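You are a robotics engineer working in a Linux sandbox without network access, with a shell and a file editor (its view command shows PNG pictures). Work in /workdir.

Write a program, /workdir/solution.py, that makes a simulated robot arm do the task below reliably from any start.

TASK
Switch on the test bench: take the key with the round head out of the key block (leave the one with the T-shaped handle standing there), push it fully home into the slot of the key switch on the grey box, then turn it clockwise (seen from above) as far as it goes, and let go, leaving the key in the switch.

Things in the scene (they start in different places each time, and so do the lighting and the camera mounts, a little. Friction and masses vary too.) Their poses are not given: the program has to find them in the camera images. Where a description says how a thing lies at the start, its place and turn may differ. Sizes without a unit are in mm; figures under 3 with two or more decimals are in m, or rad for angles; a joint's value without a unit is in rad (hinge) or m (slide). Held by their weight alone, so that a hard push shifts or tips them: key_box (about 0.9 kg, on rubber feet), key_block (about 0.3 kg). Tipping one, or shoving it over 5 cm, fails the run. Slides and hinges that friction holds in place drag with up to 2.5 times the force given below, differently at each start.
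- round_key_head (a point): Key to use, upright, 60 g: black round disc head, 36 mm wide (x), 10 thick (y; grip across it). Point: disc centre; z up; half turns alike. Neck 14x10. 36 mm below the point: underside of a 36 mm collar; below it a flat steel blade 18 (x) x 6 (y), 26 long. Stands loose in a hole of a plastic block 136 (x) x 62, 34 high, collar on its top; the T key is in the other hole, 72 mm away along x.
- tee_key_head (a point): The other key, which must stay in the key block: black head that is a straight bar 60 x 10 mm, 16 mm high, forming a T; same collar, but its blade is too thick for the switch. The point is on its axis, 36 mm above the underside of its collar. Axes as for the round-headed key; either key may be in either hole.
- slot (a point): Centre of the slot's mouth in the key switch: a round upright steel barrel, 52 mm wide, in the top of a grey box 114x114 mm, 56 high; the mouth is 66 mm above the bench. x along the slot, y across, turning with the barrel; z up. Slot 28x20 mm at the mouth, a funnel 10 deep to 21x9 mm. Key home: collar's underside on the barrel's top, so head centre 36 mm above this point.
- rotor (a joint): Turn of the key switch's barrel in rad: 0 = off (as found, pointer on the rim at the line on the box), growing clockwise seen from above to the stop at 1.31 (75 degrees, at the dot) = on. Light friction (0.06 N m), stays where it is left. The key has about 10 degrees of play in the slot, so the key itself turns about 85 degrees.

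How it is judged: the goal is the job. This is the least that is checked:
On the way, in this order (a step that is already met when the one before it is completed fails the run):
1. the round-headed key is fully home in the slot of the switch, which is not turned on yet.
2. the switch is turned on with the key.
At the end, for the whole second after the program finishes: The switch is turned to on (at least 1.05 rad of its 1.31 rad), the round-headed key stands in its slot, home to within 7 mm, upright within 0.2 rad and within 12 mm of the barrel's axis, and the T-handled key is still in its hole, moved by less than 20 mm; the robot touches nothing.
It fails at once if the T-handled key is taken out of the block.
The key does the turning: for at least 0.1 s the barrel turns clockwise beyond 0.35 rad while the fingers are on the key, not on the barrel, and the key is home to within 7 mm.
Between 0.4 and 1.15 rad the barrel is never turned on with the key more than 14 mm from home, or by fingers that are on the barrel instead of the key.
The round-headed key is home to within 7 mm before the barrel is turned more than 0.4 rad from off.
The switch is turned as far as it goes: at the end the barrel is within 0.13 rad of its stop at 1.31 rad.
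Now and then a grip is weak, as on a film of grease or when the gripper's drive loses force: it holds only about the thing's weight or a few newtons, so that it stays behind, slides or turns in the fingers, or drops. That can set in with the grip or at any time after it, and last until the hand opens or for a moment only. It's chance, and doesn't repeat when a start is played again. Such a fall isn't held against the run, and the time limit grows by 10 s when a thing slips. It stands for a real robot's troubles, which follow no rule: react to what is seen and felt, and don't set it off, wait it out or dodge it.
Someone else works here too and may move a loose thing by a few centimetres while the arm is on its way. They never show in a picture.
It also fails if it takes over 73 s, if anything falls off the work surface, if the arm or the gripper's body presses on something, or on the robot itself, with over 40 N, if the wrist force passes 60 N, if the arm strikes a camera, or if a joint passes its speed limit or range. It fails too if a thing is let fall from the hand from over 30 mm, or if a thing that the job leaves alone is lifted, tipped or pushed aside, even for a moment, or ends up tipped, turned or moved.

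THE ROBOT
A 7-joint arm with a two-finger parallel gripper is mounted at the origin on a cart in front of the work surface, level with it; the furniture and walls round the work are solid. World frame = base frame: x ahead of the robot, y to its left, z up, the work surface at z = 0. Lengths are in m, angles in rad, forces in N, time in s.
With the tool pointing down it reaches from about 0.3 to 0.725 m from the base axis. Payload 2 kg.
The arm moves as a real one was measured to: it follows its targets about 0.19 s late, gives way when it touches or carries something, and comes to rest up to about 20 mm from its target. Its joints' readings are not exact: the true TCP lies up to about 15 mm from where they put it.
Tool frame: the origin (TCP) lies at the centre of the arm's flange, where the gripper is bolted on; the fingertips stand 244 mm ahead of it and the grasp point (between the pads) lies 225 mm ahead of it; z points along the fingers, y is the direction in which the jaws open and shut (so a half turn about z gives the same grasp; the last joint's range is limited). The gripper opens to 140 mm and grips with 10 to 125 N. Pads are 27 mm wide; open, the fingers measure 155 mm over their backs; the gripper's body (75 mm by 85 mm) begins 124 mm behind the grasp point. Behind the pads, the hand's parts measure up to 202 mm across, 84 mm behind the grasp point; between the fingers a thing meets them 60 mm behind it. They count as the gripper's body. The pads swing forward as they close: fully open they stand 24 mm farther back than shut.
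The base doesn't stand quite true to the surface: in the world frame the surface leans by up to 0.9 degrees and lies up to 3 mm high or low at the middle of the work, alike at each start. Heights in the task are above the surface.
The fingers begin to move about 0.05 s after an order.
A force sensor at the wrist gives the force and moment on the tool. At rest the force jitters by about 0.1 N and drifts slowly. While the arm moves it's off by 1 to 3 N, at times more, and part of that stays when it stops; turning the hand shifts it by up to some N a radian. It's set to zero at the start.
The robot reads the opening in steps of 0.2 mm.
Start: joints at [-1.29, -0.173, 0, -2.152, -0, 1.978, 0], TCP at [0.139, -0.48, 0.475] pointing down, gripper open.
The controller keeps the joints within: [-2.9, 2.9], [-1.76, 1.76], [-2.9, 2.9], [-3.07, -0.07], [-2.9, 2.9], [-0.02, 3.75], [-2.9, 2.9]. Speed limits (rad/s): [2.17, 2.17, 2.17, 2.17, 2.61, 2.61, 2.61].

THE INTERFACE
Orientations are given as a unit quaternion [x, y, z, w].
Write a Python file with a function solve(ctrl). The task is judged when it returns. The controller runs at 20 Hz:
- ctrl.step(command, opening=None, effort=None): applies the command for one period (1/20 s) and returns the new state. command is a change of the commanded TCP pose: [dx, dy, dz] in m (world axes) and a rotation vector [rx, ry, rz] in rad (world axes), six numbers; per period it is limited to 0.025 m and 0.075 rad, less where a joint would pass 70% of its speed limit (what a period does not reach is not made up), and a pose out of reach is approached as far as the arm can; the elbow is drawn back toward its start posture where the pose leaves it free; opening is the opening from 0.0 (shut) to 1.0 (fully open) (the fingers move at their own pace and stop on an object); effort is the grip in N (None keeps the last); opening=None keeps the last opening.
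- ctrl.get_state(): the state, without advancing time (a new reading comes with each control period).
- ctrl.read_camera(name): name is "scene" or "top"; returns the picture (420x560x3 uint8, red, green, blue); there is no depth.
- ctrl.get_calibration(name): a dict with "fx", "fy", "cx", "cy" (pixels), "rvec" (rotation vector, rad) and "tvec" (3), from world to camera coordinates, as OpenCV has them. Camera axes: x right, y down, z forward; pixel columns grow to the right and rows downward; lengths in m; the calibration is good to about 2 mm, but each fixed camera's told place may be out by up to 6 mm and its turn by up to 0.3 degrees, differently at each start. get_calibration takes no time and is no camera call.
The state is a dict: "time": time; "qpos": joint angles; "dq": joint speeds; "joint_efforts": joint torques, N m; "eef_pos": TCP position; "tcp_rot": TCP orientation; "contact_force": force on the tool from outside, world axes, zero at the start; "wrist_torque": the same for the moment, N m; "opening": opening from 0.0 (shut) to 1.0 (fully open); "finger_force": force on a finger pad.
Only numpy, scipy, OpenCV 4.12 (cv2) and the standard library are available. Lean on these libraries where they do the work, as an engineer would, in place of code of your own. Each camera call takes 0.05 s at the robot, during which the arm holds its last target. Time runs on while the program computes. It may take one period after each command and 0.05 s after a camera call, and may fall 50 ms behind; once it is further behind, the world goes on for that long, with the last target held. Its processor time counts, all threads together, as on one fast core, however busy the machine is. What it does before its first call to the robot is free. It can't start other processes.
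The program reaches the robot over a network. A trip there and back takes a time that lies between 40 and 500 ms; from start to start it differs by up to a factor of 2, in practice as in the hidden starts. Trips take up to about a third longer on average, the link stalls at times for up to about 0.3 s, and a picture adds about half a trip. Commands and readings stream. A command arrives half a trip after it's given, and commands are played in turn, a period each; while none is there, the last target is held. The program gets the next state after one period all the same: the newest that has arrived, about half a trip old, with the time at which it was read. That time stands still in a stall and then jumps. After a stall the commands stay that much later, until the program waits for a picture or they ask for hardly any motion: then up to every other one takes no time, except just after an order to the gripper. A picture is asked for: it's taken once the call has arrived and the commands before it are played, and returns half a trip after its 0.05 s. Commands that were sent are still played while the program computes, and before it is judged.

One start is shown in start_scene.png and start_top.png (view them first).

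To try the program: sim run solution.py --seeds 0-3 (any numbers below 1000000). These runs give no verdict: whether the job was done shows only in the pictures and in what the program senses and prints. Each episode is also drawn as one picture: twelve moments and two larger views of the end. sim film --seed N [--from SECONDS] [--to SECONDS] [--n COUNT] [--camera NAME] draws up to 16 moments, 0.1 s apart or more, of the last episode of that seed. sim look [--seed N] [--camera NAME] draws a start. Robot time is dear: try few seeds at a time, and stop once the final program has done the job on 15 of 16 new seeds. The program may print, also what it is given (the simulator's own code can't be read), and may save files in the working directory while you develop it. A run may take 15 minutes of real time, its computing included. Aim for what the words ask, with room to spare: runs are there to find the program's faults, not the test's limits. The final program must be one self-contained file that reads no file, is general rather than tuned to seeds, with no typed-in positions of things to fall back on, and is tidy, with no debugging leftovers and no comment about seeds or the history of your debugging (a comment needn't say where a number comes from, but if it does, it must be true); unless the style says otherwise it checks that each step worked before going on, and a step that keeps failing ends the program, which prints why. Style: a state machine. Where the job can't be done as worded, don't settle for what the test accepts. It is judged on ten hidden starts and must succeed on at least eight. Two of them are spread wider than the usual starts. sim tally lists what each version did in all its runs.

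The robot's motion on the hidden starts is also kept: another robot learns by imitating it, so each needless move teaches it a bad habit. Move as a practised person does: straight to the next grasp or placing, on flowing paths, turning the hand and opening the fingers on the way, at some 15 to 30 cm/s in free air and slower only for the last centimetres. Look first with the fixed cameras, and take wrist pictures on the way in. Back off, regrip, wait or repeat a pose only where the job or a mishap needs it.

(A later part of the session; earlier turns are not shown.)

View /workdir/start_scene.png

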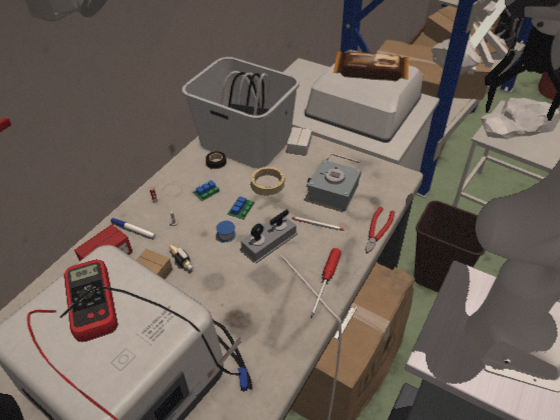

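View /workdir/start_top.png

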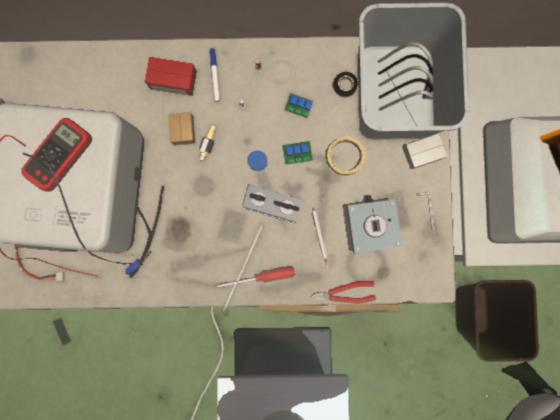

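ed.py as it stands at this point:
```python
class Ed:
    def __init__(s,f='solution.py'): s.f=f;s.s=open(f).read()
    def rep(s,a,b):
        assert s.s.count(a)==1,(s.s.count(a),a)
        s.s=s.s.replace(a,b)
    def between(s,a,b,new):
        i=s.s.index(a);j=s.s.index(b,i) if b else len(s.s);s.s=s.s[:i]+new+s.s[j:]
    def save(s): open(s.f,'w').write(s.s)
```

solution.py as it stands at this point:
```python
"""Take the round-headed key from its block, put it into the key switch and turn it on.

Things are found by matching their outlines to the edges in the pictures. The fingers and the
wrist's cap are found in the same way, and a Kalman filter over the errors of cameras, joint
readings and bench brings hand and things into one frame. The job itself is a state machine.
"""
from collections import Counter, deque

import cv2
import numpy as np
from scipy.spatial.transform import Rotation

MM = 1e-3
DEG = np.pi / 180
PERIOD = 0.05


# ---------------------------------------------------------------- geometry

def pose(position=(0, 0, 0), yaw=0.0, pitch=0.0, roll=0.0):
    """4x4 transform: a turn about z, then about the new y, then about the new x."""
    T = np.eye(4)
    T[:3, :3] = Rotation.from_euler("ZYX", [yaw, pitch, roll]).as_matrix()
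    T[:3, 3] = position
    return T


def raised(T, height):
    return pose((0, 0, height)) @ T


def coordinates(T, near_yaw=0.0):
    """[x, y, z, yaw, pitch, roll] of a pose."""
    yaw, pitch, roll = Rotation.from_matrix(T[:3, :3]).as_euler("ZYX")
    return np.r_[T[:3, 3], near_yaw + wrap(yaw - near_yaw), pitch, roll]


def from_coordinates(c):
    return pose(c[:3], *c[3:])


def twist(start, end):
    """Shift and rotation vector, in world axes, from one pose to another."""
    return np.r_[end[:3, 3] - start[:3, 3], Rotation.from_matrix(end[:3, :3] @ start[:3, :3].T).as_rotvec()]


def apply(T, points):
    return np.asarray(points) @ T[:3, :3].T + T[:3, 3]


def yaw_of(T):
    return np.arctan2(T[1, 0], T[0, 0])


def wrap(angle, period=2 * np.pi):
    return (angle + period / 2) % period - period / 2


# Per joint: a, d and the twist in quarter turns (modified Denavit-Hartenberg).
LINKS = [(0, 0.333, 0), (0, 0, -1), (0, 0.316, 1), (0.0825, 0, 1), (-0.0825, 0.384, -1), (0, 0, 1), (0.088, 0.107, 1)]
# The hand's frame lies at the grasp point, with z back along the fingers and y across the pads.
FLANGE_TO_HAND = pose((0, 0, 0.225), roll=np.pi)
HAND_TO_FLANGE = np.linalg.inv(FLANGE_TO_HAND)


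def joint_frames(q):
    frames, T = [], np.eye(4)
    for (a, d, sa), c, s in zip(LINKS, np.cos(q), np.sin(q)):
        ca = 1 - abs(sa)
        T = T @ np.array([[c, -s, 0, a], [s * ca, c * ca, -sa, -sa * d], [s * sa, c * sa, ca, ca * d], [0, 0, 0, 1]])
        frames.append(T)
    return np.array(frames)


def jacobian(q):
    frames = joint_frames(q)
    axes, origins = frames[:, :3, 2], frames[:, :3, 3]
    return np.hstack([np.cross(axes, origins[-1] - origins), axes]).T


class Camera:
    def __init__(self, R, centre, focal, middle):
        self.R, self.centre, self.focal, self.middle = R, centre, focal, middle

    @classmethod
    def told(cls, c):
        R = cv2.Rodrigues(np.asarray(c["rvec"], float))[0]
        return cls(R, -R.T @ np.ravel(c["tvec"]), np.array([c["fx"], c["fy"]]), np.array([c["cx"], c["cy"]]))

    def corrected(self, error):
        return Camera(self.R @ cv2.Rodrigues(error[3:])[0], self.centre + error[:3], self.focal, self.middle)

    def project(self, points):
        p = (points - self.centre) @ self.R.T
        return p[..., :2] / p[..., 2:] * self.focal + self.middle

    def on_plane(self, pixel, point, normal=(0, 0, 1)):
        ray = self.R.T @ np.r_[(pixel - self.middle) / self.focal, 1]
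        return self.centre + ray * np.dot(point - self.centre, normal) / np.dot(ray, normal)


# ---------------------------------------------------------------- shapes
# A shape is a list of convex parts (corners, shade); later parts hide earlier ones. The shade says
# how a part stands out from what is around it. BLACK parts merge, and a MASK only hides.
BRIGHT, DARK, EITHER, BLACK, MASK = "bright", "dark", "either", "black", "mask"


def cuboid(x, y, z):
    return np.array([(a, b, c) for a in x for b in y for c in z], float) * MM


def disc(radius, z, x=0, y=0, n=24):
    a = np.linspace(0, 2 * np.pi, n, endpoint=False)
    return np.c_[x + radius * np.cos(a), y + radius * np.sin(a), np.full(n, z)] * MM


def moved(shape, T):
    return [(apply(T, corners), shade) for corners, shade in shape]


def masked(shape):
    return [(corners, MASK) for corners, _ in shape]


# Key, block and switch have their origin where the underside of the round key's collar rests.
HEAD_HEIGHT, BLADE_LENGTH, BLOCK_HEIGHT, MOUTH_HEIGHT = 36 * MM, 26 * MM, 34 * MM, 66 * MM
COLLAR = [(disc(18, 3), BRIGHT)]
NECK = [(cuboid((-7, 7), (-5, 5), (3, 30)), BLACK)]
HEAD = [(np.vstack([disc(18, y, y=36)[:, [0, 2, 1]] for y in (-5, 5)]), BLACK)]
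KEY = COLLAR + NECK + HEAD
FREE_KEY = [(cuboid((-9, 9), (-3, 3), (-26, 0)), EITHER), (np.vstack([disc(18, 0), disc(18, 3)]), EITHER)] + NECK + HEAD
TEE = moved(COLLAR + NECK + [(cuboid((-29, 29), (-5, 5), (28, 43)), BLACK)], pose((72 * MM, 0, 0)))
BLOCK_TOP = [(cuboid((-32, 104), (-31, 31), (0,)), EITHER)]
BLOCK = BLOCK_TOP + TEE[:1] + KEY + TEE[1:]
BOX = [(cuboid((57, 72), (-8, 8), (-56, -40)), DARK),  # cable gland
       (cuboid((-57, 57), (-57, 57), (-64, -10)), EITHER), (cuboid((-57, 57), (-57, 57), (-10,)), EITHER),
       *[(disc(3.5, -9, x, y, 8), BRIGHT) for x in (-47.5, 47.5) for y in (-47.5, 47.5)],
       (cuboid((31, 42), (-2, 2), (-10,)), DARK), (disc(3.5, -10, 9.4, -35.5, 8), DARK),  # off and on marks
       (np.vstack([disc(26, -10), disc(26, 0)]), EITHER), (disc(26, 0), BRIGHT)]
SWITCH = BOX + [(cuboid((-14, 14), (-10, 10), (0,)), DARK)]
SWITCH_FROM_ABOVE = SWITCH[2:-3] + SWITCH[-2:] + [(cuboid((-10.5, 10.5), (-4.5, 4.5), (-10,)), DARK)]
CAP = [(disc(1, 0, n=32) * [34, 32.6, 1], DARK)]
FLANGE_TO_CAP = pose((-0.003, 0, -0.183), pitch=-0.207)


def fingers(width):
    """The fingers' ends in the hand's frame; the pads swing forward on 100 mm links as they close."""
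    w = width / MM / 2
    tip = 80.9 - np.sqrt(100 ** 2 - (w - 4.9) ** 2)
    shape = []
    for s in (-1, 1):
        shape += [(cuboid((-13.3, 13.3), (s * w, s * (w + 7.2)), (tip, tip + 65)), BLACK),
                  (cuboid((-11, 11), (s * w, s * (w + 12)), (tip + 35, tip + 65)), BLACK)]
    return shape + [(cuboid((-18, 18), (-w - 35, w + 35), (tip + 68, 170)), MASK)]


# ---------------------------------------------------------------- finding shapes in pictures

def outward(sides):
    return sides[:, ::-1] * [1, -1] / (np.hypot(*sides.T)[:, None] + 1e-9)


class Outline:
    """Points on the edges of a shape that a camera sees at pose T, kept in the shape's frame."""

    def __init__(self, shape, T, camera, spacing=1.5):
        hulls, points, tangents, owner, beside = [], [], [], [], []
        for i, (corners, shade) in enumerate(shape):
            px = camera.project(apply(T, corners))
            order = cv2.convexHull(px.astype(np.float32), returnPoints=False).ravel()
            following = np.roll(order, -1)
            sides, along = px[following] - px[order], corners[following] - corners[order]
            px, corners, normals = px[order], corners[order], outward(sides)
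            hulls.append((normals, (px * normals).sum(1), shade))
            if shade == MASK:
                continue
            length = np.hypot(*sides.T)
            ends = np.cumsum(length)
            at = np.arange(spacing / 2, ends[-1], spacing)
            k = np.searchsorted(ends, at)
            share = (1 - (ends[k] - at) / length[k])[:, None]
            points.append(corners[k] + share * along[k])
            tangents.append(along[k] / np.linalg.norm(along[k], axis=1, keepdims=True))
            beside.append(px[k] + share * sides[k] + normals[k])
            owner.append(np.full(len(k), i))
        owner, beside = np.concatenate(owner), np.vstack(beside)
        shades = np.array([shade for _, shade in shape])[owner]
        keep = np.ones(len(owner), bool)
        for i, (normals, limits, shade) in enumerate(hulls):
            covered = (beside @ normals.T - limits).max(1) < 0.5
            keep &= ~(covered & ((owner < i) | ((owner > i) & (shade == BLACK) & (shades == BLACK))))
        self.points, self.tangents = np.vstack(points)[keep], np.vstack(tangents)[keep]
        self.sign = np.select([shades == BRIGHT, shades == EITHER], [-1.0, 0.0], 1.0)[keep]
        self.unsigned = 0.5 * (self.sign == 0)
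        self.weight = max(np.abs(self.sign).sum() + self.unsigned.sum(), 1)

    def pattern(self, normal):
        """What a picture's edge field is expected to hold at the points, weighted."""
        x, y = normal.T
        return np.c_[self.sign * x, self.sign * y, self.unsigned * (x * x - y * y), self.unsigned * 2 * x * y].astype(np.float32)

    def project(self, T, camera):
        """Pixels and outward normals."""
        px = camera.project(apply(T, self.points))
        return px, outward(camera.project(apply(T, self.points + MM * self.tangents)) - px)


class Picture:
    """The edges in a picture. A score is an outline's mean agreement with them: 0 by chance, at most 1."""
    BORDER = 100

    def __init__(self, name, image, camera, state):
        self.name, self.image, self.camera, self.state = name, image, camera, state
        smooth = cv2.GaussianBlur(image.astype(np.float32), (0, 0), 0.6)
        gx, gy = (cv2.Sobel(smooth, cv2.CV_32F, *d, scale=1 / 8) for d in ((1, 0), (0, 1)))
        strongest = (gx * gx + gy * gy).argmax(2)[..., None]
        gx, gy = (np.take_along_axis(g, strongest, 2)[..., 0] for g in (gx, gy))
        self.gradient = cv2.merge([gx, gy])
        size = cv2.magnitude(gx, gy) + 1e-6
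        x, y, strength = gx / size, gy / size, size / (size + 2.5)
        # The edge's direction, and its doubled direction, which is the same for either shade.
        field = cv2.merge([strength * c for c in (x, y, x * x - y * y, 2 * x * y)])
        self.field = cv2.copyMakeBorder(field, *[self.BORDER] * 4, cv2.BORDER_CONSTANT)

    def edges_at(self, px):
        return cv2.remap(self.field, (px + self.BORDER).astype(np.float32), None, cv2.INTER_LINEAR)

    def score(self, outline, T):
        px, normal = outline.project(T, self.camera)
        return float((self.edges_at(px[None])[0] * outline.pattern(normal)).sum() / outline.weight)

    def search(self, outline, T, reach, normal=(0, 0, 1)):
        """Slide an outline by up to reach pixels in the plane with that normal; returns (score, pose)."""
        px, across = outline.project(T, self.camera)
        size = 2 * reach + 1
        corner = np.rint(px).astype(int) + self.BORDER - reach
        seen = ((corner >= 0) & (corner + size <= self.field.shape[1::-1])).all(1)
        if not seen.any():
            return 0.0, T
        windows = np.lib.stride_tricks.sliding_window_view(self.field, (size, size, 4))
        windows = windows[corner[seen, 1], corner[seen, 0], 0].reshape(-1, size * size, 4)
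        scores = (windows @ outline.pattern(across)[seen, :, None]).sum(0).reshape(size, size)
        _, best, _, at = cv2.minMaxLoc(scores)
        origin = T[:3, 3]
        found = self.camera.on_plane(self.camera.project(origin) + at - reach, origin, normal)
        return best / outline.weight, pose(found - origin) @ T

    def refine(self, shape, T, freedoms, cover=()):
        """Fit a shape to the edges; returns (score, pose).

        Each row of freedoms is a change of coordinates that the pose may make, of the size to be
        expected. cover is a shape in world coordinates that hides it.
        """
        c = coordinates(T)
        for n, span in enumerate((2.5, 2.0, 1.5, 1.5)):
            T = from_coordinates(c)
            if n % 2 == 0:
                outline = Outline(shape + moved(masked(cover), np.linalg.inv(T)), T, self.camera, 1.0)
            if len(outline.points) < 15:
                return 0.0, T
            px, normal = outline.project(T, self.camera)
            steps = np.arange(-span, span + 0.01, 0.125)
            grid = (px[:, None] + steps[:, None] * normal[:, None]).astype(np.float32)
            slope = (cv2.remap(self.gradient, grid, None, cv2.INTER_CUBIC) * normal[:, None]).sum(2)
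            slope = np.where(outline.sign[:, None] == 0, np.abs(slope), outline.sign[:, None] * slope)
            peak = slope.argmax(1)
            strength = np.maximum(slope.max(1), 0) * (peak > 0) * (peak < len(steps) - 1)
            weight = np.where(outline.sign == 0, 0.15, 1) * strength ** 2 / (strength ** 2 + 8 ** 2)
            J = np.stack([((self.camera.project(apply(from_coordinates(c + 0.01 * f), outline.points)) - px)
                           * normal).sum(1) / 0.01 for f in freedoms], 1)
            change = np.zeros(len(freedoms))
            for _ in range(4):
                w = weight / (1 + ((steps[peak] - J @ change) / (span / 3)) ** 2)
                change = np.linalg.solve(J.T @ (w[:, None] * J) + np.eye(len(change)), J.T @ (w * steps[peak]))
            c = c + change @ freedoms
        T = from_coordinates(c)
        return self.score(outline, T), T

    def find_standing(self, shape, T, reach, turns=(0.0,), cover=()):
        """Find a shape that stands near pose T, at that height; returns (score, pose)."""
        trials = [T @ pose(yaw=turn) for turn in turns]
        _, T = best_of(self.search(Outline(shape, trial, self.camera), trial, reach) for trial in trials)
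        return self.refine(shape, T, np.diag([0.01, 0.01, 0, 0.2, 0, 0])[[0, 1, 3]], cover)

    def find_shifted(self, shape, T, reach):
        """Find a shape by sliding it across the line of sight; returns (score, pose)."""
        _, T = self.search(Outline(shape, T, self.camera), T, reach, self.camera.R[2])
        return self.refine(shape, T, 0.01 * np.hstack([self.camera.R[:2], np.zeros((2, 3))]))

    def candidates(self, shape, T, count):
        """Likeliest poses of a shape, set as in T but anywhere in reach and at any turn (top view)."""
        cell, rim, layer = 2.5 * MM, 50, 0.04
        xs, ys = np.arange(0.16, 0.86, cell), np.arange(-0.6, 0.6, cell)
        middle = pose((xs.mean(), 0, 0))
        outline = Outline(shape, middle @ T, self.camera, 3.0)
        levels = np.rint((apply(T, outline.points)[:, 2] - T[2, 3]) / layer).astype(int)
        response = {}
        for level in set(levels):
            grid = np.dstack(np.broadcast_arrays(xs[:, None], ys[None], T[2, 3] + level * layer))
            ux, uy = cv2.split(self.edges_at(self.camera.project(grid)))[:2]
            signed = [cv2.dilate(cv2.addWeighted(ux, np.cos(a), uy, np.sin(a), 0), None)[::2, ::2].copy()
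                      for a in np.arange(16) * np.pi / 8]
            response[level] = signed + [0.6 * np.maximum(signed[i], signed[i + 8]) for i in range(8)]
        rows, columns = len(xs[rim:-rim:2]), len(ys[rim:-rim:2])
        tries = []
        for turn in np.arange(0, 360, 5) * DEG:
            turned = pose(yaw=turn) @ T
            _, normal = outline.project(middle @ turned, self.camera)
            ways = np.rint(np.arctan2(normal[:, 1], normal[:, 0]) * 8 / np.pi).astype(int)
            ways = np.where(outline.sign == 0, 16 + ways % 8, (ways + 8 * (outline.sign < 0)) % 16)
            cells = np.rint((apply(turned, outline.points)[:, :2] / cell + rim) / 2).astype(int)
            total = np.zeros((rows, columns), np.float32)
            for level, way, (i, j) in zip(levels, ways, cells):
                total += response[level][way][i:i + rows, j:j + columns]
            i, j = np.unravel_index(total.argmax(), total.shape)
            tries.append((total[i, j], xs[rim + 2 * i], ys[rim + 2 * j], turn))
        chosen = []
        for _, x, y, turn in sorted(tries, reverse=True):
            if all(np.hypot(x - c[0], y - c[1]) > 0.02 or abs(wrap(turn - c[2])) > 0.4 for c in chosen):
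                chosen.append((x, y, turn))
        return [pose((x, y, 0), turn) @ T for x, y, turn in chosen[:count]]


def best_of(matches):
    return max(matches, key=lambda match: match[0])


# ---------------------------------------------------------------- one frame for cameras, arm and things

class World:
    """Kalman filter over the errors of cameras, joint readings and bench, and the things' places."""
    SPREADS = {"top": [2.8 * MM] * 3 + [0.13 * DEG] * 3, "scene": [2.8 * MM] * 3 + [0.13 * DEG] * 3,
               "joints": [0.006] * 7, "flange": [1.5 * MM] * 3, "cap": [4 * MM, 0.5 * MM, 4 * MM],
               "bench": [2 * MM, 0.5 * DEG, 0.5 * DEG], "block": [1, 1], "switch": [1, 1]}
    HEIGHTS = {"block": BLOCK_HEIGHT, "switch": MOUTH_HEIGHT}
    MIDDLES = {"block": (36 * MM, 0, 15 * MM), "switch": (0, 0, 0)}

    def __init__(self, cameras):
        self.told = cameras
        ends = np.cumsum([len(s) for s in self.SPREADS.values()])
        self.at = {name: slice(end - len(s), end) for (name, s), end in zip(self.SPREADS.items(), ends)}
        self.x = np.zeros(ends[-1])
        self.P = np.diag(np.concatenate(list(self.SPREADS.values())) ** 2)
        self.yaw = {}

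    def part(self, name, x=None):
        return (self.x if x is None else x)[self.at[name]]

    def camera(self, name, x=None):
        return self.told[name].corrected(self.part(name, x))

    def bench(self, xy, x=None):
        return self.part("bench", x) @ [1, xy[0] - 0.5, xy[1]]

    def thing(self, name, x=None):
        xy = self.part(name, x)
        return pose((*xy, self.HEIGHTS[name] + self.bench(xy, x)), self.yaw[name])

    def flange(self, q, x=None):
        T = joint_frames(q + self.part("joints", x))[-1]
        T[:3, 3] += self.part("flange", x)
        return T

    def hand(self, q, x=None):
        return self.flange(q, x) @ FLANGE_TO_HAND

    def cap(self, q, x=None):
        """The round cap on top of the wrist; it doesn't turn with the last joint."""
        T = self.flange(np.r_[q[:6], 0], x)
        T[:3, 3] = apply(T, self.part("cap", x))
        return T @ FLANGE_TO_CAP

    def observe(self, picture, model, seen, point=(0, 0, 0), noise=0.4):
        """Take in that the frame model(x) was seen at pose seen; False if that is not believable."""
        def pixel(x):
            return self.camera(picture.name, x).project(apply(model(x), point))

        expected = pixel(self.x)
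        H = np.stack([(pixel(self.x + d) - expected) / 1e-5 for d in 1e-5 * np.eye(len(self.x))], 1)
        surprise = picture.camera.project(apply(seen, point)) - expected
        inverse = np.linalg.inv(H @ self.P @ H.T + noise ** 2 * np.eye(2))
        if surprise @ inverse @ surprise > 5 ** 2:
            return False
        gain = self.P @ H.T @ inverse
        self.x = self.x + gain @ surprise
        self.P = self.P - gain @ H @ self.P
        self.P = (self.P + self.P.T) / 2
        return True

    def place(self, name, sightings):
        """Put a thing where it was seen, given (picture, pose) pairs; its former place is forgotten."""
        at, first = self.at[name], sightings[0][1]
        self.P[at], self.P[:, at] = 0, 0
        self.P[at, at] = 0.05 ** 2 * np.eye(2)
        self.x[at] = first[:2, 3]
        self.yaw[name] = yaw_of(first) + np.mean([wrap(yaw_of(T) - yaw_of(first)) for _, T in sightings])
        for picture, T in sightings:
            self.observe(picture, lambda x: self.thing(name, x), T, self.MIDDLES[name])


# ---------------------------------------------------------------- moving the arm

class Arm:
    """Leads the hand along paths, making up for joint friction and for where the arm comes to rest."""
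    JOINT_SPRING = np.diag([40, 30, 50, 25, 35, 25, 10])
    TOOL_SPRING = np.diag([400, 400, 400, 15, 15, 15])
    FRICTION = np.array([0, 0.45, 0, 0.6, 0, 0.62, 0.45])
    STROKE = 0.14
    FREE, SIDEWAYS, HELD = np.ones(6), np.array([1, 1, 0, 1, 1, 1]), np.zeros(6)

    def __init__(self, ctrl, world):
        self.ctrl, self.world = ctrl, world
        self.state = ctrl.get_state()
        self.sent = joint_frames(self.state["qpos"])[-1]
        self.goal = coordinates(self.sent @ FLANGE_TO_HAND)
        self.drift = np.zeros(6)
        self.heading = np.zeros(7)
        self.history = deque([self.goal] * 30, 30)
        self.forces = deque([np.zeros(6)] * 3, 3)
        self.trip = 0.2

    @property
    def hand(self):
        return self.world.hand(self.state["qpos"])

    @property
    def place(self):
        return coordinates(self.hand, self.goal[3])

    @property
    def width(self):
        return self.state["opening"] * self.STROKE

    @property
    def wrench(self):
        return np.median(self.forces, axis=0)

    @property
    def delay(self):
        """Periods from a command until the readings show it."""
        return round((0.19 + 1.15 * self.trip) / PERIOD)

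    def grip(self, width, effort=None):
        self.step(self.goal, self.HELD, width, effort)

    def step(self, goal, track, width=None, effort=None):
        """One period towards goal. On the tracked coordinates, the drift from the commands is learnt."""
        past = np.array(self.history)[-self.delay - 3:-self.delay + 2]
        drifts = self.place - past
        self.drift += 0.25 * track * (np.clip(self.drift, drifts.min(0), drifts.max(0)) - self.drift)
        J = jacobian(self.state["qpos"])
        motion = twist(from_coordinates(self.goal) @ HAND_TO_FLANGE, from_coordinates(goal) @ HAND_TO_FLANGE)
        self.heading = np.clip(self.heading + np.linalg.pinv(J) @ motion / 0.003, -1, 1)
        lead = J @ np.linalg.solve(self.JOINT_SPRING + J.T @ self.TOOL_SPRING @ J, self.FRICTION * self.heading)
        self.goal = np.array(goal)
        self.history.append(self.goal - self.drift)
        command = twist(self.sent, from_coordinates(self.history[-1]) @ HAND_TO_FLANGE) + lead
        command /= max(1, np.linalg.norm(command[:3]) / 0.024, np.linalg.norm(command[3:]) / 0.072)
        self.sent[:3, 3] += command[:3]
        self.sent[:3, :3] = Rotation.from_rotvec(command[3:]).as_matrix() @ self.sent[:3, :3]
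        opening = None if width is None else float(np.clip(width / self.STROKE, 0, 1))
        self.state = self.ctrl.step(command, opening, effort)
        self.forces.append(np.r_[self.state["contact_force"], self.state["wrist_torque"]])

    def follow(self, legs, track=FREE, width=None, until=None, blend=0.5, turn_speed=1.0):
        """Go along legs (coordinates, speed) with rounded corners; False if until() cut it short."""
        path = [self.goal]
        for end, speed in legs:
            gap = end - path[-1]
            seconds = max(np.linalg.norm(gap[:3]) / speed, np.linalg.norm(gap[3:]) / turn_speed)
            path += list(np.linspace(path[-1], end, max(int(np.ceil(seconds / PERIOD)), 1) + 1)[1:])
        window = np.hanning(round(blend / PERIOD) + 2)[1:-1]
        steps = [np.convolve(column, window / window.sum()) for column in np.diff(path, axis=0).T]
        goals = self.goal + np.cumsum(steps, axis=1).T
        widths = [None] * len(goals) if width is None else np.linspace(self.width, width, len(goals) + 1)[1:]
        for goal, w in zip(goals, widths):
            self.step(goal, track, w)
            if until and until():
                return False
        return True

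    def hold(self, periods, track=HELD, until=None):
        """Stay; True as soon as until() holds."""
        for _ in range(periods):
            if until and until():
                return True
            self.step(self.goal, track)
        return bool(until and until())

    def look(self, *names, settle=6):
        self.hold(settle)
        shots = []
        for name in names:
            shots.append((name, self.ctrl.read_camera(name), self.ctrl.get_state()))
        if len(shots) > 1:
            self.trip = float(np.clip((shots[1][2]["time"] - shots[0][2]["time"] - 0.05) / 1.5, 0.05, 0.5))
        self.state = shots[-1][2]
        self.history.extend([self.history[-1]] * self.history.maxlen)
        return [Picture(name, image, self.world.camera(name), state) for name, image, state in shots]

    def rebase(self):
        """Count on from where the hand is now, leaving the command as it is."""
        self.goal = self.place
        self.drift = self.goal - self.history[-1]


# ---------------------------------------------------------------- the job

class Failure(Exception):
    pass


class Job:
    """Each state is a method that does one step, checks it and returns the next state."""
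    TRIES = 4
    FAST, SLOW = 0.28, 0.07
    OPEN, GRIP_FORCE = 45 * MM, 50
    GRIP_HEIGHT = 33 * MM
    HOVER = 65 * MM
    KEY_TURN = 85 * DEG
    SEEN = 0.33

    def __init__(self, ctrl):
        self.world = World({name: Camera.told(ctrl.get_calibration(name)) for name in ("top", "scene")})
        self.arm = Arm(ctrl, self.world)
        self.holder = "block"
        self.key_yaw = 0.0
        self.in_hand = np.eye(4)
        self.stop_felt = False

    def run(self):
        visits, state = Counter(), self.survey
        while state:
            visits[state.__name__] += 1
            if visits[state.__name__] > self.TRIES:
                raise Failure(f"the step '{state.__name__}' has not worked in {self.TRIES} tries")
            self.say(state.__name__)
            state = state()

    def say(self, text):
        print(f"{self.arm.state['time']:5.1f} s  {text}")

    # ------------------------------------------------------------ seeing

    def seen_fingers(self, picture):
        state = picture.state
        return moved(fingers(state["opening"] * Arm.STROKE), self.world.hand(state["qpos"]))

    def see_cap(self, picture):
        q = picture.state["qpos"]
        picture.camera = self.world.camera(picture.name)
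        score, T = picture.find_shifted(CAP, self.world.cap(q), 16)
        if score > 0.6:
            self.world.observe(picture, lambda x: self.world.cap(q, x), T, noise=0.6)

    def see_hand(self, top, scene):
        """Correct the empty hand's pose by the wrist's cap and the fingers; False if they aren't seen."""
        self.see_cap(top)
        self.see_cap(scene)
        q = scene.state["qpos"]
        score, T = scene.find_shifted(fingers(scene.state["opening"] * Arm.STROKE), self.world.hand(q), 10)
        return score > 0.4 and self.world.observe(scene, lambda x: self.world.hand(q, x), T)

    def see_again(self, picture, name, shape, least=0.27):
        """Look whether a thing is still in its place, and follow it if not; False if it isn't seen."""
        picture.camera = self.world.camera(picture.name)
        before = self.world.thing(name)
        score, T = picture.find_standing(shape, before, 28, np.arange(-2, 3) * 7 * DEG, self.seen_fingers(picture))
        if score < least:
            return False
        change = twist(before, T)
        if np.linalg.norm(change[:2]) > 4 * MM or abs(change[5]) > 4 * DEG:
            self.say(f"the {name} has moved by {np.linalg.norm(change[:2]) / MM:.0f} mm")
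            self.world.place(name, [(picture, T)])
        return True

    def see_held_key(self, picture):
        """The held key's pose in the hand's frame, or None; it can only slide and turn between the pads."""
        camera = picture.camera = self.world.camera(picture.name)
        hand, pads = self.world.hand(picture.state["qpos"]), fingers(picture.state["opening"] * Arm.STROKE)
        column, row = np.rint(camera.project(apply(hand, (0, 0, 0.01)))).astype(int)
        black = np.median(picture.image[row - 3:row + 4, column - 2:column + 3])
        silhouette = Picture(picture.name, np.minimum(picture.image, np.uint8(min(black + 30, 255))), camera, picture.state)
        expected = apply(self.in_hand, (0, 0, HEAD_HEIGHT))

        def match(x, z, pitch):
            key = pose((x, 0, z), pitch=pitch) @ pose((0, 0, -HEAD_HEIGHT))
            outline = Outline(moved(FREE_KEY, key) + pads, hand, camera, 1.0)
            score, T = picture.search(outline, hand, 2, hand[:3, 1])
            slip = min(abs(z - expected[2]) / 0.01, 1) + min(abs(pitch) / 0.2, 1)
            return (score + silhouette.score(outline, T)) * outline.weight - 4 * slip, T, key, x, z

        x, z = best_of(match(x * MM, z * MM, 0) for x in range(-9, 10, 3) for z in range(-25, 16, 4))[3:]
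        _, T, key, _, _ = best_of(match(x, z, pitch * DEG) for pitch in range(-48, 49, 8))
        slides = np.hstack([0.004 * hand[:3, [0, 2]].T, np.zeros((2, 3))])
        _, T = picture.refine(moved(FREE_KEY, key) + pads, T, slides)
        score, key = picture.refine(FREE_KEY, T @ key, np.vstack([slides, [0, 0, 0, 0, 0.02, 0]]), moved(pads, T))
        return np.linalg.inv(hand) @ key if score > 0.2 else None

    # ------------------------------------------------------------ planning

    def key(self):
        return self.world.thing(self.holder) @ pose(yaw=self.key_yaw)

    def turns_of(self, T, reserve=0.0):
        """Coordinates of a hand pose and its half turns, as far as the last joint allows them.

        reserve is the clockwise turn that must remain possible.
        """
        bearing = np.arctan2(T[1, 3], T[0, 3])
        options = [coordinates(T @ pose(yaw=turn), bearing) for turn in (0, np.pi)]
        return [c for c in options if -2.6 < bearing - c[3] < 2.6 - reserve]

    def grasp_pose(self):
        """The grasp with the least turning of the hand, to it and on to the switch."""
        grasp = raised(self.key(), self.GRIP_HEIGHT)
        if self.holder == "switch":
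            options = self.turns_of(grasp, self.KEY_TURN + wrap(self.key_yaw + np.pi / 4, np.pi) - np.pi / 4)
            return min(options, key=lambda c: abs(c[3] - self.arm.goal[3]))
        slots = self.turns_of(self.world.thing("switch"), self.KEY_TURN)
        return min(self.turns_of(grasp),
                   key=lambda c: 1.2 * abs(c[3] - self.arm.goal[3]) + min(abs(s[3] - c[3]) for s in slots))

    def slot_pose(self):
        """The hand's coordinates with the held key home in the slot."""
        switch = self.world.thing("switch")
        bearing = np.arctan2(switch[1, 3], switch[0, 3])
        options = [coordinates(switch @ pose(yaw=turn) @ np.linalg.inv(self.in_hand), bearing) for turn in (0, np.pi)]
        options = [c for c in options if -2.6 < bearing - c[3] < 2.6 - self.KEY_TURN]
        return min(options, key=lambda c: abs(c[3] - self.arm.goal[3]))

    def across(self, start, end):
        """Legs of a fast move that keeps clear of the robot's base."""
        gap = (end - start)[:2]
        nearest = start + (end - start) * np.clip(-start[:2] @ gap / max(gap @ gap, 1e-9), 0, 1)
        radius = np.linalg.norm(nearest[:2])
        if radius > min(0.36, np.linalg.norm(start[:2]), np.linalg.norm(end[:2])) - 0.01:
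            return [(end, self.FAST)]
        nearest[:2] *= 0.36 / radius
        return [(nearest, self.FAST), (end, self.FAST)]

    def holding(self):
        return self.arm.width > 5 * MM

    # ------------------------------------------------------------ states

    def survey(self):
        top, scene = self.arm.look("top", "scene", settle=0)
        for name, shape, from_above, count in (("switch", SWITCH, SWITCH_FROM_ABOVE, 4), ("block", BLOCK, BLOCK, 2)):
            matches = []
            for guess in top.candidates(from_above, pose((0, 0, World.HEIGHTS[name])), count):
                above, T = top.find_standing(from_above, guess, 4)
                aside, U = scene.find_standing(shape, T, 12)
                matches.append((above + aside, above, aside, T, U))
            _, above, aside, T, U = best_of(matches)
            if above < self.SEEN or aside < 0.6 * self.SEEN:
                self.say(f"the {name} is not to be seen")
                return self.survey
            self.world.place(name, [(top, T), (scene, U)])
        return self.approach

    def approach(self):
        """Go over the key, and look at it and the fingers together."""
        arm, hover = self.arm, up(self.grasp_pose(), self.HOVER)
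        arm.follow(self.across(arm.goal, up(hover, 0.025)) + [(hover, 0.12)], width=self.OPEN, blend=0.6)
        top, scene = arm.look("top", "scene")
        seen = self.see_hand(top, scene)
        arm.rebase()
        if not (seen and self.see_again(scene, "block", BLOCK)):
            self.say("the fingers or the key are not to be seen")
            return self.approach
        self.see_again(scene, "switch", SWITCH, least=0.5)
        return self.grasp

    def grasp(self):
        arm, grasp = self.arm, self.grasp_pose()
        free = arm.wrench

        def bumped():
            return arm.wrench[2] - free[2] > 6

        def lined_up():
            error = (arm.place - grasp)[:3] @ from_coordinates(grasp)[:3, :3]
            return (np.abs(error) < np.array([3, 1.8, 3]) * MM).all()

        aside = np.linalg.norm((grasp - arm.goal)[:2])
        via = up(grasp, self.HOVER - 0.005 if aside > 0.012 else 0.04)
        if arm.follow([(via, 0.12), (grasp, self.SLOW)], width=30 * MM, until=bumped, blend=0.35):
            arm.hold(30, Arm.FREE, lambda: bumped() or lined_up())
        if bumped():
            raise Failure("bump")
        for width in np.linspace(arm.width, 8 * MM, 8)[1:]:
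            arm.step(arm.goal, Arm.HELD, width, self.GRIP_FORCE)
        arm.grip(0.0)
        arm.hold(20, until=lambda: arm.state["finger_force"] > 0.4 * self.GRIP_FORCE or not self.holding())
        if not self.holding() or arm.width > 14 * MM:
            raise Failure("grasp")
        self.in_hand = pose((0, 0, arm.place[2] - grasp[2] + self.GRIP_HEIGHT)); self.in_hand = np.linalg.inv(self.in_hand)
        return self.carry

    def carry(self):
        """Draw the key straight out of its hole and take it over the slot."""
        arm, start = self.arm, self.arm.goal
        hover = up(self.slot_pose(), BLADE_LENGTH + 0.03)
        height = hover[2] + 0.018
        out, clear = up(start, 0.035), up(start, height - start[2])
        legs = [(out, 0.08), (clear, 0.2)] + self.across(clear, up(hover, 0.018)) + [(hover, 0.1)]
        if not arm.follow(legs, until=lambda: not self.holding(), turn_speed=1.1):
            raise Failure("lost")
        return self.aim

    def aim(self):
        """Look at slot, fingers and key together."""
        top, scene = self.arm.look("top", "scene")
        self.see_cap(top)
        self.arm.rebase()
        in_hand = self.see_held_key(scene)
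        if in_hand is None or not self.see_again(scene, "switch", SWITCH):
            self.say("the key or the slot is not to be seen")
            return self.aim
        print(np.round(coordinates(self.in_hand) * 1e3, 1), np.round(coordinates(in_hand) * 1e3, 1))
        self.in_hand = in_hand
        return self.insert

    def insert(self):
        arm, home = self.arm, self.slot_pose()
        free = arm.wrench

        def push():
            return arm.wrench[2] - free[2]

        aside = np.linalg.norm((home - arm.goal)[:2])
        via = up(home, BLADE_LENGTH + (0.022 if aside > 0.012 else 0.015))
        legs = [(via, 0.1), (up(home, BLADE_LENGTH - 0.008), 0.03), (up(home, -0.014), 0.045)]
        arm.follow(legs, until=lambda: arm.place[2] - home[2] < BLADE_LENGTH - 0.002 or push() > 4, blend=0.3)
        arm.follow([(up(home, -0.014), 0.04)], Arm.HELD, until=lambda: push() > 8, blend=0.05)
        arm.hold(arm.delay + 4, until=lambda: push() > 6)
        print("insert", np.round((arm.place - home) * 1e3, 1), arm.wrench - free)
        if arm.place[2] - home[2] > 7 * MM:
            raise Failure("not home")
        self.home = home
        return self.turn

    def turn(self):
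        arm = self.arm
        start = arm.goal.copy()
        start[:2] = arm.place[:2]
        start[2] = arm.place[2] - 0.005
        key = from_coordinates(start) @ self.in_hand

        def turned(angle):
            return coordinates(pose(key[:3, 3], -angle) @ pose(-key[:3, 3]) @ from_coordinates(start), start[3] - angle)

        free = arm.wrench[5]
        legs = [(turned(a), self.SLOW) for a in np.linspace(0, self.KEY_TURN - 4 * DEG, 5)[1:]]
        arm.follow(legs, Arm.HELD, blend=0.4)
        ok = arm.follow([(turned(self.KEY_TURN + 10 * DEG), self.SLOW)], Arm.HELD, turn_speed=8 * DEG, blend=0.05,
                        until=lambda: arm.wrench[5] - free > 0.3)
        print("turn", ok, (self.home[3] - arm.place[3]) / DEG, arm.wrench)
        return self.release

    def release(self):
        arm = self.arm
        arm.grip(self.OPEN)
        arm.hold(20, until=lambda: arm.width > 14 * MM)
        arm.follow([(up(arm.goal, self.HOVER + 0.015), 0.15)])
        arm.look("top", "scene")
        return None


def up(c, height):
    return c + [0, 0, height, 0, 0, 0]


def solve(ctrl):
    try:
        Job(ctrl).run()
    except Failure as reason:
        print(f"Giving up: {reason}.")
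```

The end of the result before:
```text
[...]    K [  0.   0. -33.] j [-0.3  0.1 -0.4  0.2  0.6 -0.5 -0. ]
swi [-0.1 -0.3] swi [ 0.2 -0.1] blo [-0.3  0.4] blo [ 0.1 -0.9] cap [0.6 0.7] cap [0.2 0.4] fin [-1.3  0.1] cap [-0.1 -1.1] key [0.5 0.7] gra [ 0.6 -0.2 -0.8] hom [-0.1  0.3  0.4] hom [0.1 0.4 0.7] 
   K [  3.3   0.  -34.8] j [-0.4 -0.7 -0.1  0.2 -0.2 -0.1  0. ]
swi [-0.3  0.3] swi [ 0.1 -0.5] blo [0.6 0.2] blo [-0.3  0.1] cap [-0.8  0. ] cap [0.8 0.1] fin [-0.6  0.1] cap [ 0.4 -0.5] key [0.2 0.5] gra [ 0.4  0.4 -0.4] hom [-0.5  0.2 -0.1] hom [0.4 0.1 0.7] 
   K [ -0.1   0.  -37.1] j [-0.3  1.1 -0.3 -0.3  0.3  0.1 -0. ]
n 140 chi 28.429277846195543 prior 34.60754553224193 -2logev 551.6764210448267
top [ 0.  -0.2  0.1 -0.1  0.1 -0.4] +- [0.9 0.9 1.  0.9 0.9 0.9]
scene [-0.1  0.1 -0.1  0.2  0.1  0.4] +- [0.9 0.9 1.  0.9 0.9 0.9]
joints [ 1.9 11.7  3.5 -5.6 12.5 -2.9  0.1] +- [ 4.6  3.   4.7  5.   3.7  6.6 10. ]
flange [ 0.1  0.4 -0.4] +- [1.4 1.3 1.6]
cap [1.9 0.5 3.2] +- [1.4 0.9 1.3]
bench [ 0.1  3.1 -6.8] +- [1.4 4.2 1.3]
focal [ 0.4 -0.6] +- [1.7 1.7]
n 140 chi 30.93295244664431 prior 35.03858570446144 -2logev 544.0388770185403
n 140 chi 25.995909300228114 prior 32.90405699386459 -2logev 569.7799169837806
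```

```bash
cd /workdir; python3 - <<'E'
from ed import Ed
e=Ed()
e.between('''    SPREADS = {''','''    HEIGHTS''','''    # Each part's starting value and spread; those of arm and bench come from a calibration of this cell.
    CAMERA = ([0] * 6, [2.8 * MM] * 3 + [0.13 * DEG] * 3)
    PARTS = {"top": CAMERA, "scene": CAMERA,
             "joints": ([0.0019, 0.0117, 0.0035, -0.0056, 0.0125, -0.0029, 0], [0.0025] * 7),
             "flange": ([0, 0.4 * MM, -0.4 * MM], [0.7 * MM] * 3),
             "cap": ([1.9 * MM, 0.5 * MM, 3.2 * MM], [0.5 * MM] * 3),
             "bench": ([0, 0.003, -0.0068], [0.7 * MM, 0.003, 0.003]),
             "block": ([0, 0], [1, 1]), "switch": ([0, 0], [1, 1])}
''')
e.between("        ends = np.cumsum([len(s)","        self.yaw = {}",'''        means, spreads = zip(*self.PARTS.values())
        ends = np.cumsum([len(m) for m in means])
        self.at = {name: slice(end - len(m), end) for name, m, end in zip(self.PARTS, means, ends)}
        self.x = np.concatenate(means, dtype=float)
        self.P = np.diag(np.concatenate(spreads) ** 2)
''')
e.rep('''        self.sent = joint_frames(self.state["qpos"])[-1]
        self.goal = coordinates(self.sent @ FLANGE_TO_HAND)
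        self.drift = np.zeros(6)
        self.heading = np.zeros(7)
        self.history = deque([self.goal] * 30, 30)
''','''        self.sent = joint_frames(self.state["qpos"])[-1]
        self.history = deque([coordinates(self.sent @ FLANGE_TO_HAND)] * 30, 30)
        self.goal = self.history[-1]
        self.drift = np.zeros(6)
        self.rebase()
        self.heading = np.zeros(7)
''')
e.rep("FREE, SIDEWAYS, HELD = np.ones(6), np.array([1, 1, 0, 1, 1, 1]), np.zeros(6)","FREE, HELD = 1, 0")
e.rep("On the tracked coordinates, the drift from the commands is learnt.","While the hand is FREE, its drift from the commands is learnt.")
e.rep('''    def grip(self, width, effort=None):
        self.step(self.goal, self.HELD, width, effort)

''','')
e.between("class Job:","    def run(",'''class Job:
    """Each state is a method that does one step, checks it and returns the next state."""
    TRIES = 6
    FAST, SLOW = 0.28, 0.07
    OPEN, AJAR, GRIP_FORCE = 45 * MM, 28 * MM, 50
    GRIP_HEIGHT = 32 * MM
    HOVER = 68 * MM
    KEY_TURN = 85 * DEG

    def __init__(self, ctrl):
        self.world = World({name: Camera.told(ctrl.get_calibration(name)) for name in ("top", "scene")})
        self.arm = Arm(ctrl, self.world)
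        self.out_of_view = self.arm.goal
        self.first_pictures = None
        self.holder = "block"      # what the key stands in, when it isn't in the hand
        self.key_yaw = 0.0         # the key's turn in its holder
        self.in_hand = np.eye(4)   # the key's pose in the hand's frame
        self.stop_felt = False

''')
e.between("    def see_held_key(","    def see_held_key(",'''    def see_key_in(self, picture, holder):
        """Look for the key standing home in the block or the switch, and note its turn; False if it isn't there."""
        base, cover = self.world.thing(holder), self.seen_fingers(picture)
        turns = np.arange(-10, 2) * 10 * DEG if holder == "switch" else [0.0]
        score, T = picture.find_standing(KEY, base, 2, turns, cover)
        if score < 0.4 or np.linalg.norm(twist(base, T)[:2]) > 6 * MM:
            return False
        self.holder, self.key_yaw = holder, twist(base, T)[5] if holder == "switch" else 0.0
        return True

''')
e.between("    # ------------------------------------------------------------ planning",None,'''    # ------------------------------------------------------------ planning

    def turn_left(self):
        """How far the key has still to turn."""
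        return self.KEY_TURN + self.key_yaw

    def within_wrist_range(self, poses, reserve=0.0):
        """Coordinates of those hand poses that leave the last joint a clockwise turn of reserve."""
        bearing = np.arctan2(poses[0][1, 3], poses[0][0, 3])
        options = [coordinates(T, bearing) for T in poses]
        return [c for c in options if -2.65 < bearing - c[3] < 2.65 - reserve]

    def grasp_pose(self):
        """The grasp with the least turning of the hand, to it and on to the switch."""
        grasp = self.world.thing(self.holder) @ pose((0, 0, self.GRIP_HEIGHT), self.key_yaw)
        yaw = self.arm.goal[3]
        if self.holder == "switch":
            return min(self.within_wrist_range(half_turns(grasp), self.turn_left()), key=lambda c: abs(c[3] - yaw))
        slots = self.within_wrist_range(half_turns(self.world.thing("switch")), self.KEY_TURN)
        return min(self.within_wrist_range(half_turns(grasp)),
                   key=lambda c: 1.2 * abs(c[3] - yaw) + min(abs(slot[3] - c[3]) for slot in slots))

    def slot_pose(self):
        """The hand's coordinates with the held key home in the slot."""
        keys = half_turns(self.world.thing("switch") @ pose(yaw=self.key_yaw))
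        options = self.within_wrist_range([key @ np.linalg.inv(self.in_hand) for key in keys], self.turn_left())
        return min(options, key=lambda c: abs(c[3] - self.arm.goal[3]))

    def across(self, start, end):
        """Legs of a fast move that keeps clear of the robot's base."""
        gap = (end - start)[:2]
        nearest = start + (end - start) * np.clip(-start[:2] @ gap / max(gap @ gap, 1e-9), 0, 1)
        radius = np.linalg.norm(nearest[:2])
        if radius > min(0.36, np.linalg.norm(start[:2]), np.linalg.norm(end[:2])) - 0.01:
            return [(end, self.FAST)]
        nearest[:2] *= 0.36 / radius
        return [(nearest, self.FAST), (end, self.FAST)]

    # ------------------------------------------------------------ feeling

    def empty(self):
        return self.arm.width < 4 * MM

    def weak(self):
        return self.arm.state["finger_force"] < 0.4 * self.GRIP_FORCE

    def push_gauge(self):
        """A function that gives the upward force on the hand, counted from now."""
        free = self.arm.wrench[2]
        return lambda: self.arm.wrench[2] - free

    def close_on(self, thickness):
        """Close the fingers gently; True if they hold something of that thickness."""
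        arm = self.arm
        for width in [*np.linspace(arm.width, thickness - 2 * MM, 7)[1:], 0]:
            arm.step(arm.goal, Arm.HELD, width, self.GRIP_FORCE)
        arm.hold(arm.delay + 8, until=lambda: self.empty() or (not self.weak() and arm.width < thickness + 3 * MM))
        return abs(arm.width - thickness) < 4 * MM

    def open_to(self, width):
        arm, before = self.arm, self.arm.width
        arm.step(arm.goal, Arm.HELD, width)
        if not arm.hold(30, until=lambda: arm.width > min(before + 4 * MM, width - MM)):
            raise Failure("the fingers don't open")

    # ------------------------------------------------------------ states

    def survey(self):
        """Find the switch and the block, with the round key in whichever hole."""
        top, scene = self.first_pictures = self.arm.look("top", "scene", settle=0)
        for name, shape, from_above, count in (("switch", SWITCH, SWITCH_FROM_ABOVE, 4), ("block", BLOCK, BLOCK, 2)):
            matches = []
            for guess in top.candidates(from_above, pose((0, 0, World.HEIGHTS[name])), count):
                above, T = top.find_standing(from_above, guess, 4)
                aside, U = scene.find_standing(shape, T, 12)
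                matches.append((above + aside, above, aside, T, U))
            _, above, aside, T, U = best_of(matches)
            if above < 0.35:
                self.say(f"the {name} is not to be seen")
                return self.survey
            self.world.place(name, [(top, T), (scene, U)] if aside > 0.27 else [(top, T)])
        return self.approach

    def approach(self):
        """Go over the key, and look at it and the fingers together."""
        arm, hover = self.arm, up(self.grasp_pose(), self.HOVER)
        if np.linalg.norm((hover - arm.goal)[:2]) > 0.03:
            arm.follow(self.across(arm.goal, up(hover, 0.025)) + [(hover, 0.12)], width=self.OPEN, blend=0.6)
        else:
            arm.follow([(np.r_[arm.goal[:2], hover[2], arm.goal[3:]], 0.15), (hover, 0.15)], width=self.OPEN)
        top, scene = arm.look("top", "scene")
        seen = self.see_hand(top, scene)
        arm.rebase()
        if not seen:
            self.say("the fingers are not to be seen")
            return self.approach
        if self.holder == "block":
            self.see_again(scene, "switch", SWITCH, least=0.5)
        seen = self.see_again(scene, self.holder, BLOCK if self.holder == "block" else BOX)
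        if not (seen and self.see_key_in(scene, self.holder)):
            self.say(f"the key is not to be seen in the {self.holder}")
            return self.search
        return self.grasp

    def grasp(self):
        """Come down astride the key's head and close on it."""
        arm, grasp, push = self.arm, self.grasp_pose(), self.push_gauge()

        def lined_up():
            error = (arm.place - grasp)[:3] @ from_coordinates(grasp)[:3, :3]
            return (np.abs(error) < np.array([3, 1.8, 3]) * MM).all()

        above, aside = arm.goal[2] - grasp[2], np.linalg.norm((grasp - arm.goal)[:2])
        legs = [(up(grasp, above if aside > 0.012 else 0.045), 0.12)] if above > 0.045 else []
        if arm.follow(legs + [(grasp, self.SLOW)], width=self.AJAR, until=lambda: push() > 6, blend=0.35):
            arm.hold(25, Arm.FREE, lambda: push() > 6 or lined_up())
        if push() > 6:
            self.say("the fingers have met something")
            return self.approach
        if not self.close_on(KEY_THICKNESS):
            self.say("the fingers have not closed on the key's head")
            self.open_to(self.OPEN)
            return self.approach
        self.in_hand = pose((0, 0, grasp[2] - arm.place[2] - self.GRIP_HEIGHT))
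        if self.weak():
            return self.regrip
        return self.carry if self.holder == "block" else self.press

    def regrip(self):
        """Let go of the key where it stands, to take a new grip."""
        self.open_to(self.AJAR)
        return self.grasp

    def carry(self):
        """Draw the key straight out of its hole and take it over the slot."""
        arm, start, push = self.arm, self.arm.goal, self.push_gauge()
        hover = up(self.slot_pose(), BLADE_LENGTH + 0.03)
        clear = up(start, hover[2] + 0.018 - start[2])

        def slipping_in_hole():
            return self.weak() and arm.goal[2] - start[2] < 0.03

        legs = [(up(start, 0.035), self.SLOW), (clear, 0.2)] + self.across(clear, up(hover, 0.018)) + [(hover, 0.1)]
        if arm.follow(legs, until=lambda: self.empty() or slipping_in_hole(), turn_speed=1.1):
            return self.aim
        if not self.empty():
            self.say("the grip has gone weak")
            arm.follow([(start, self.SLOW)], Arm.HELD, until=lambda: push() > 6, blend=0.2)
            return self.regrip
        self.say("the key has slipped out")
        return self.approach if np.linalg.norm((arm.place - start)[:2]) < 0.02 else self.search

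    def aim(self):
        """Look at slot, fingers and key together."""
        top, scene = self.arm.look("top", "scene")
        if self.empty():
            self.say("the key has slipped out")
            return self.search
        self.see_cap(top)
        self.arm.rebase()
        in_hand = self.see_held_key(scene)
        if in_hand is None or not self.see_again(scene, "switch", SWITCH):
            self.say("the key or the slot is not to be seen")
            return self.aim
        print(np.round(coordinates(self.in_hand) * 1e3, 1), np.round(coordinates(in_hand) * 1e3, 1))
        self.in_hand = in_hand
        return self.insert

    def insert(self):
        """Lead the blade into the slot's funnel."""
        arm, home, push = self.arm, self.slot_pose(), self.push_gauge()
        aside = np.linalg.norm((home - arm.goal)[:2])
        legs = [(up(home, BLADE_LENGTH + (0.024 if aside > 0.012 else 0.016)), 0.1), (home, 0.035)]
        arm.follow(legs, until=lambda: arm.place[2] - home[2] < BLADE_LENGTH - 0.002 or push() > 4, blend=0.3)
        return self.press

    def press(self):
        """Push the key down until it bears, and tell by the depth whether it is home."""
        arm, home = self.arm, self.slot_pose()

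        def bearing():
            return arm.wrench[2] > 5

        if arm.follow([(up(arm.goal, home[2] - 0.026 - arm.goal[2]), 0.035)], Arm.HELD, until=bearing, blend=0.05):
            arm.hold(arm.delay + 4, until=bearing)
        print("insert", np.round((arm.place - home) * 1e3, 1), arm.wrench)
        if self.empty():
            self.say("the key has slipped out")
            return self.search
        if arm.place[2] - home[2] > 7 * MM:
            self.say("the key has not gone home")
            arm.follow([(up(home, BLADE_LENGTH + 0.03), self.SLOW)], Arm.HELD)
            return self.aim
        self.holder = "switch"
        head = apply(self.in_hand, (0, 0, HEAD_HEIGHT))
        if self.weak() or np.linalg.norm(head) > 14 * MM or self.in_hand[2, 2] < np.cos(12 * DEG):
            self.say("the grip is too poor for turning")
            return self.regrip
        return self.turn

    def turn(self):
        """Turn clockwise about the key's axis, the last degrees slowly, until the stop is felt."""
        arm, left, drags = self.arm, self.turn_left(), []
        start = np.r_[arm.place[:2], arm.place[2] - 0.006, arm.goal[3:]]
        axis, free = apply(from_coordinates(start), self.in_hand[:3, 3]), arm.wrench[5]

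        def turned(angle):
            return coordinates(pose(axis, -angle) @ pose(-axis) @ from_coordinates(start), start[3] - angle)

        def turn_to_go():
            return left - (start[3] - arm.place[3])

        def ended():
            torque = arm.wrench[5] - free
            if 12 * DEG < turn_to_go() < left - 18 * DEG:
                drags.append(torque)
            self.stop_felt = turn_to_go() < 8 * DEG and torque > (np.median(drags) if drags else 0.15) + 0.08
            return self.stop_felt or self.weak() or torque > 0.7

        quick = [(turned(a), self.SLOW) for a in np.linspace(0, max(left - 3 * DEG, 0), 5)[1:]]
        if arm.follow(quick, Arm.HELD, until=ended, blend=0.3):
            arm.follow([(turned(left + 22 * DEG), self.SLOW)], Arm.HELD, until=ended, blend=0.05, turn_speed=12 * DEG)
        print("turn", turn_to_go() / DEG, arm.wrench, np.median(drags))
        self.key_yaw = max(turn_to_go(), 0) - self.KEY_TURN
        if self.stop_felt:
            return self.release
        self.say("the grip has gone weak" if self.weak() else "the stop has not been felt")
        return self.regrip if self.weak() else self.release

    def release(self):
        """Let go, draw back and look whether the key stands in the switch, turned."""
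        arm = self.arm
        self.open_to(self.OPEN)
        arm.follow([(up(arm.goal, self.HOVER + 0.012), 0.15)], Arm.HELD, blend=0.4)
        scene, = arm.look("scene", settle=2)
        self.see_again(scene, "switch", BOX)
        if not self.see_key_in(scene, "switch"):
            self.say("the key is not to be seen in the switch")
            return self.search
        print("final", self.key_yaw / DEG)
        if self.stop_felt and self.turn_left() < 25 * DEG:
            self.say("done: the switch is on")
            return None
        return self.approach

    def search(self):
        """Get the arm out of the cameras' way and find the key, wherever it has ended up."""
        arm = self.arm
        self.open_to(self.OPEN)
        rise = up(arm.goal, max(0.17 - arm.goal[2], 0))
        arm.follow([(rise, 0.2)] + self.across(rise, self.out_of_view))
        top, scene = arm.look("top", "scene")
        raise Failure("search")


def solve(ctrl):
    try:
        Job(ctrl).run()
    except Failure as reason:
        print(f"Giving up: {reason}.")
''')
e.rep('''def raised(T, height):
    return pose((0, 0, height)) @ T
''','''def half_turns(T):
    return [T, T @ pose(yaw=np.pi)]
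''')
e.rep('''def twist(''','''def up(c, height):
    return c + [0, 0, height, 0, 0, 0]


def twist(''')
e.rep("COLLAR = [","KEY_THICKNESS, KEY_WIDTH = 10 * MM, 36 * MM\nCOLLAR = [")
e.save()
E
cat > hook_drop.py <<'E'
_carry=Job.carry
def carry(self):
    if not hasattr(self,'dropped'):
        self.dropped=True;arm=self.arm;s0=arm.step;p0=arm.goal[:2].copy();p1=self.world.thing('switch')[:2,3]
        import time
        share=np.random.default_rng(time.time_ns()).uniform(.15,.7);n=[0];print('drop at',share)
        def step(goal,track,width=None,effort=None):
            if n[0] or np.linalg.norm(goal[:2]-p0)>share*np.linalg.norm(p1-p0):
                n[0]+=1
                if n[0]==1: width=.0125
                if n[0]==6: width=0;del arm.step
            s0(goal,track,width,effort)
        arm.step=step
    return _carry(self)
Job.carry=carry
E
cp hook_drop.py hook.py; sim run dev.py --seeds 6-9 | grep -v '^ *\(File\|try\|~\|state =\|raise\|Traceb\)'
```

```text
seed 6: ran (15.39 s, 0.42 s of it while the program computed)
  peaks (forces smoothed over 0.04 s; joint_speed as a share of its limit): {'wrist_N': 2.21, 'joint_speed': 0.59}
  printed:
      0.0 s  survey
      0.5 s  approach
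      5.1 s  grasp
      8.2 s  carry
    drop at 0.6257654678999375
     10.8 s  the key has slipped out
     10.8 s  search
    sol.Failure: search
    
    /workdir/data/r_9945732628.pkl trip 0.13 bench [-0.   3.3 -6.1] cap [1.9 0.5 3.2] j [ 1.6 11.3  3.3 -4.8 12.5 -2.8 -0. ]
seed 7: ran (15.06 s, 0.44 s of it while the program computed)
  peaks (forces smoothed over 0.04 s; joint_speed as a share of its limit): {'wrist_N': 4.02, 'joint_speed': 0.46}
  printed:
      0.0 s  survey
      0.6 s  approach
      5.5 s  grasp
      7.7 s  carry
    drop at 0.17412627305734982
      9.6 s  the key has slipped out
      9.6 s  search
    sol.Failure: search
    
    /workdir/data/r_9946009993.pkl trip 0.15 bench [-0.   2.9 -6.3] cap [1.7 0.5 3.2] j [ 2.1 10.8  3.7 -5.2 12.7 -1.7  0. ]
seed 8: ran (16.07 s, 0.38 s of it while the program computed)
  peaks (forces smoothed over 0.04 s; joint_speed as a share of its limit): {'wrist_N': 3.51, 'joint_speed': 0.54}; upsets: ['key_box was moved 16 mm at 12.0 s']
  printed:
      0.0 s  survey
      0.7 s  approach
      5.4 s  grasp
      8.6 s  carry
    drop at 0.18126345088973114
     10.6 s  the key has slipped out
     10.6 s  search
    sol.Failure: search
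    
    /workdir/data/r_9945172844.pkl trip 0.22 bench [ 0.1  3.  -6.7] cap [1.9 0.5 3.3] j [ 0.9 11.5  2.5 -5.1 12.1 -2.5  0. ]
seed 9: ran (14.1 s, 0.42 s of it while the program computed)
  peaks (forces smoothed over 0.04 s; joint_speed as a share of its limit): {'wrist_N': 3.81, 'joint_speed': 0.59}; upsets: ['key_box was moved 22 mm at 9.8 s']
  printed:
      0.0 s  survey
      0.5 s  approach
      5.0 s  grasp
      7.1 s  carry
    drop at 0.48040765210851144
      9.5 s  the key has slipped out
      9.5 s  search
    sol.Failure: search
    
    /workdir/data/r_9944719028.pkl trip 0.13 bench [ 0.   3.2 -6. ] cap [1.9 0.6 3.1] j [ 1.9 11.8  3.7 -4.9 13.2 -2.5 -0. ]
seed 6 drawn, picture: /workdir/pics/film_19_6.png
seed 7 drawn, picture: /workdir/pics/film_19_7.png
seed 8 drawn, picture: /workdir/pics/film_19_8.png
seed 9 drawn, picture: /workdir/pics/film_19_9.png
4 run
```

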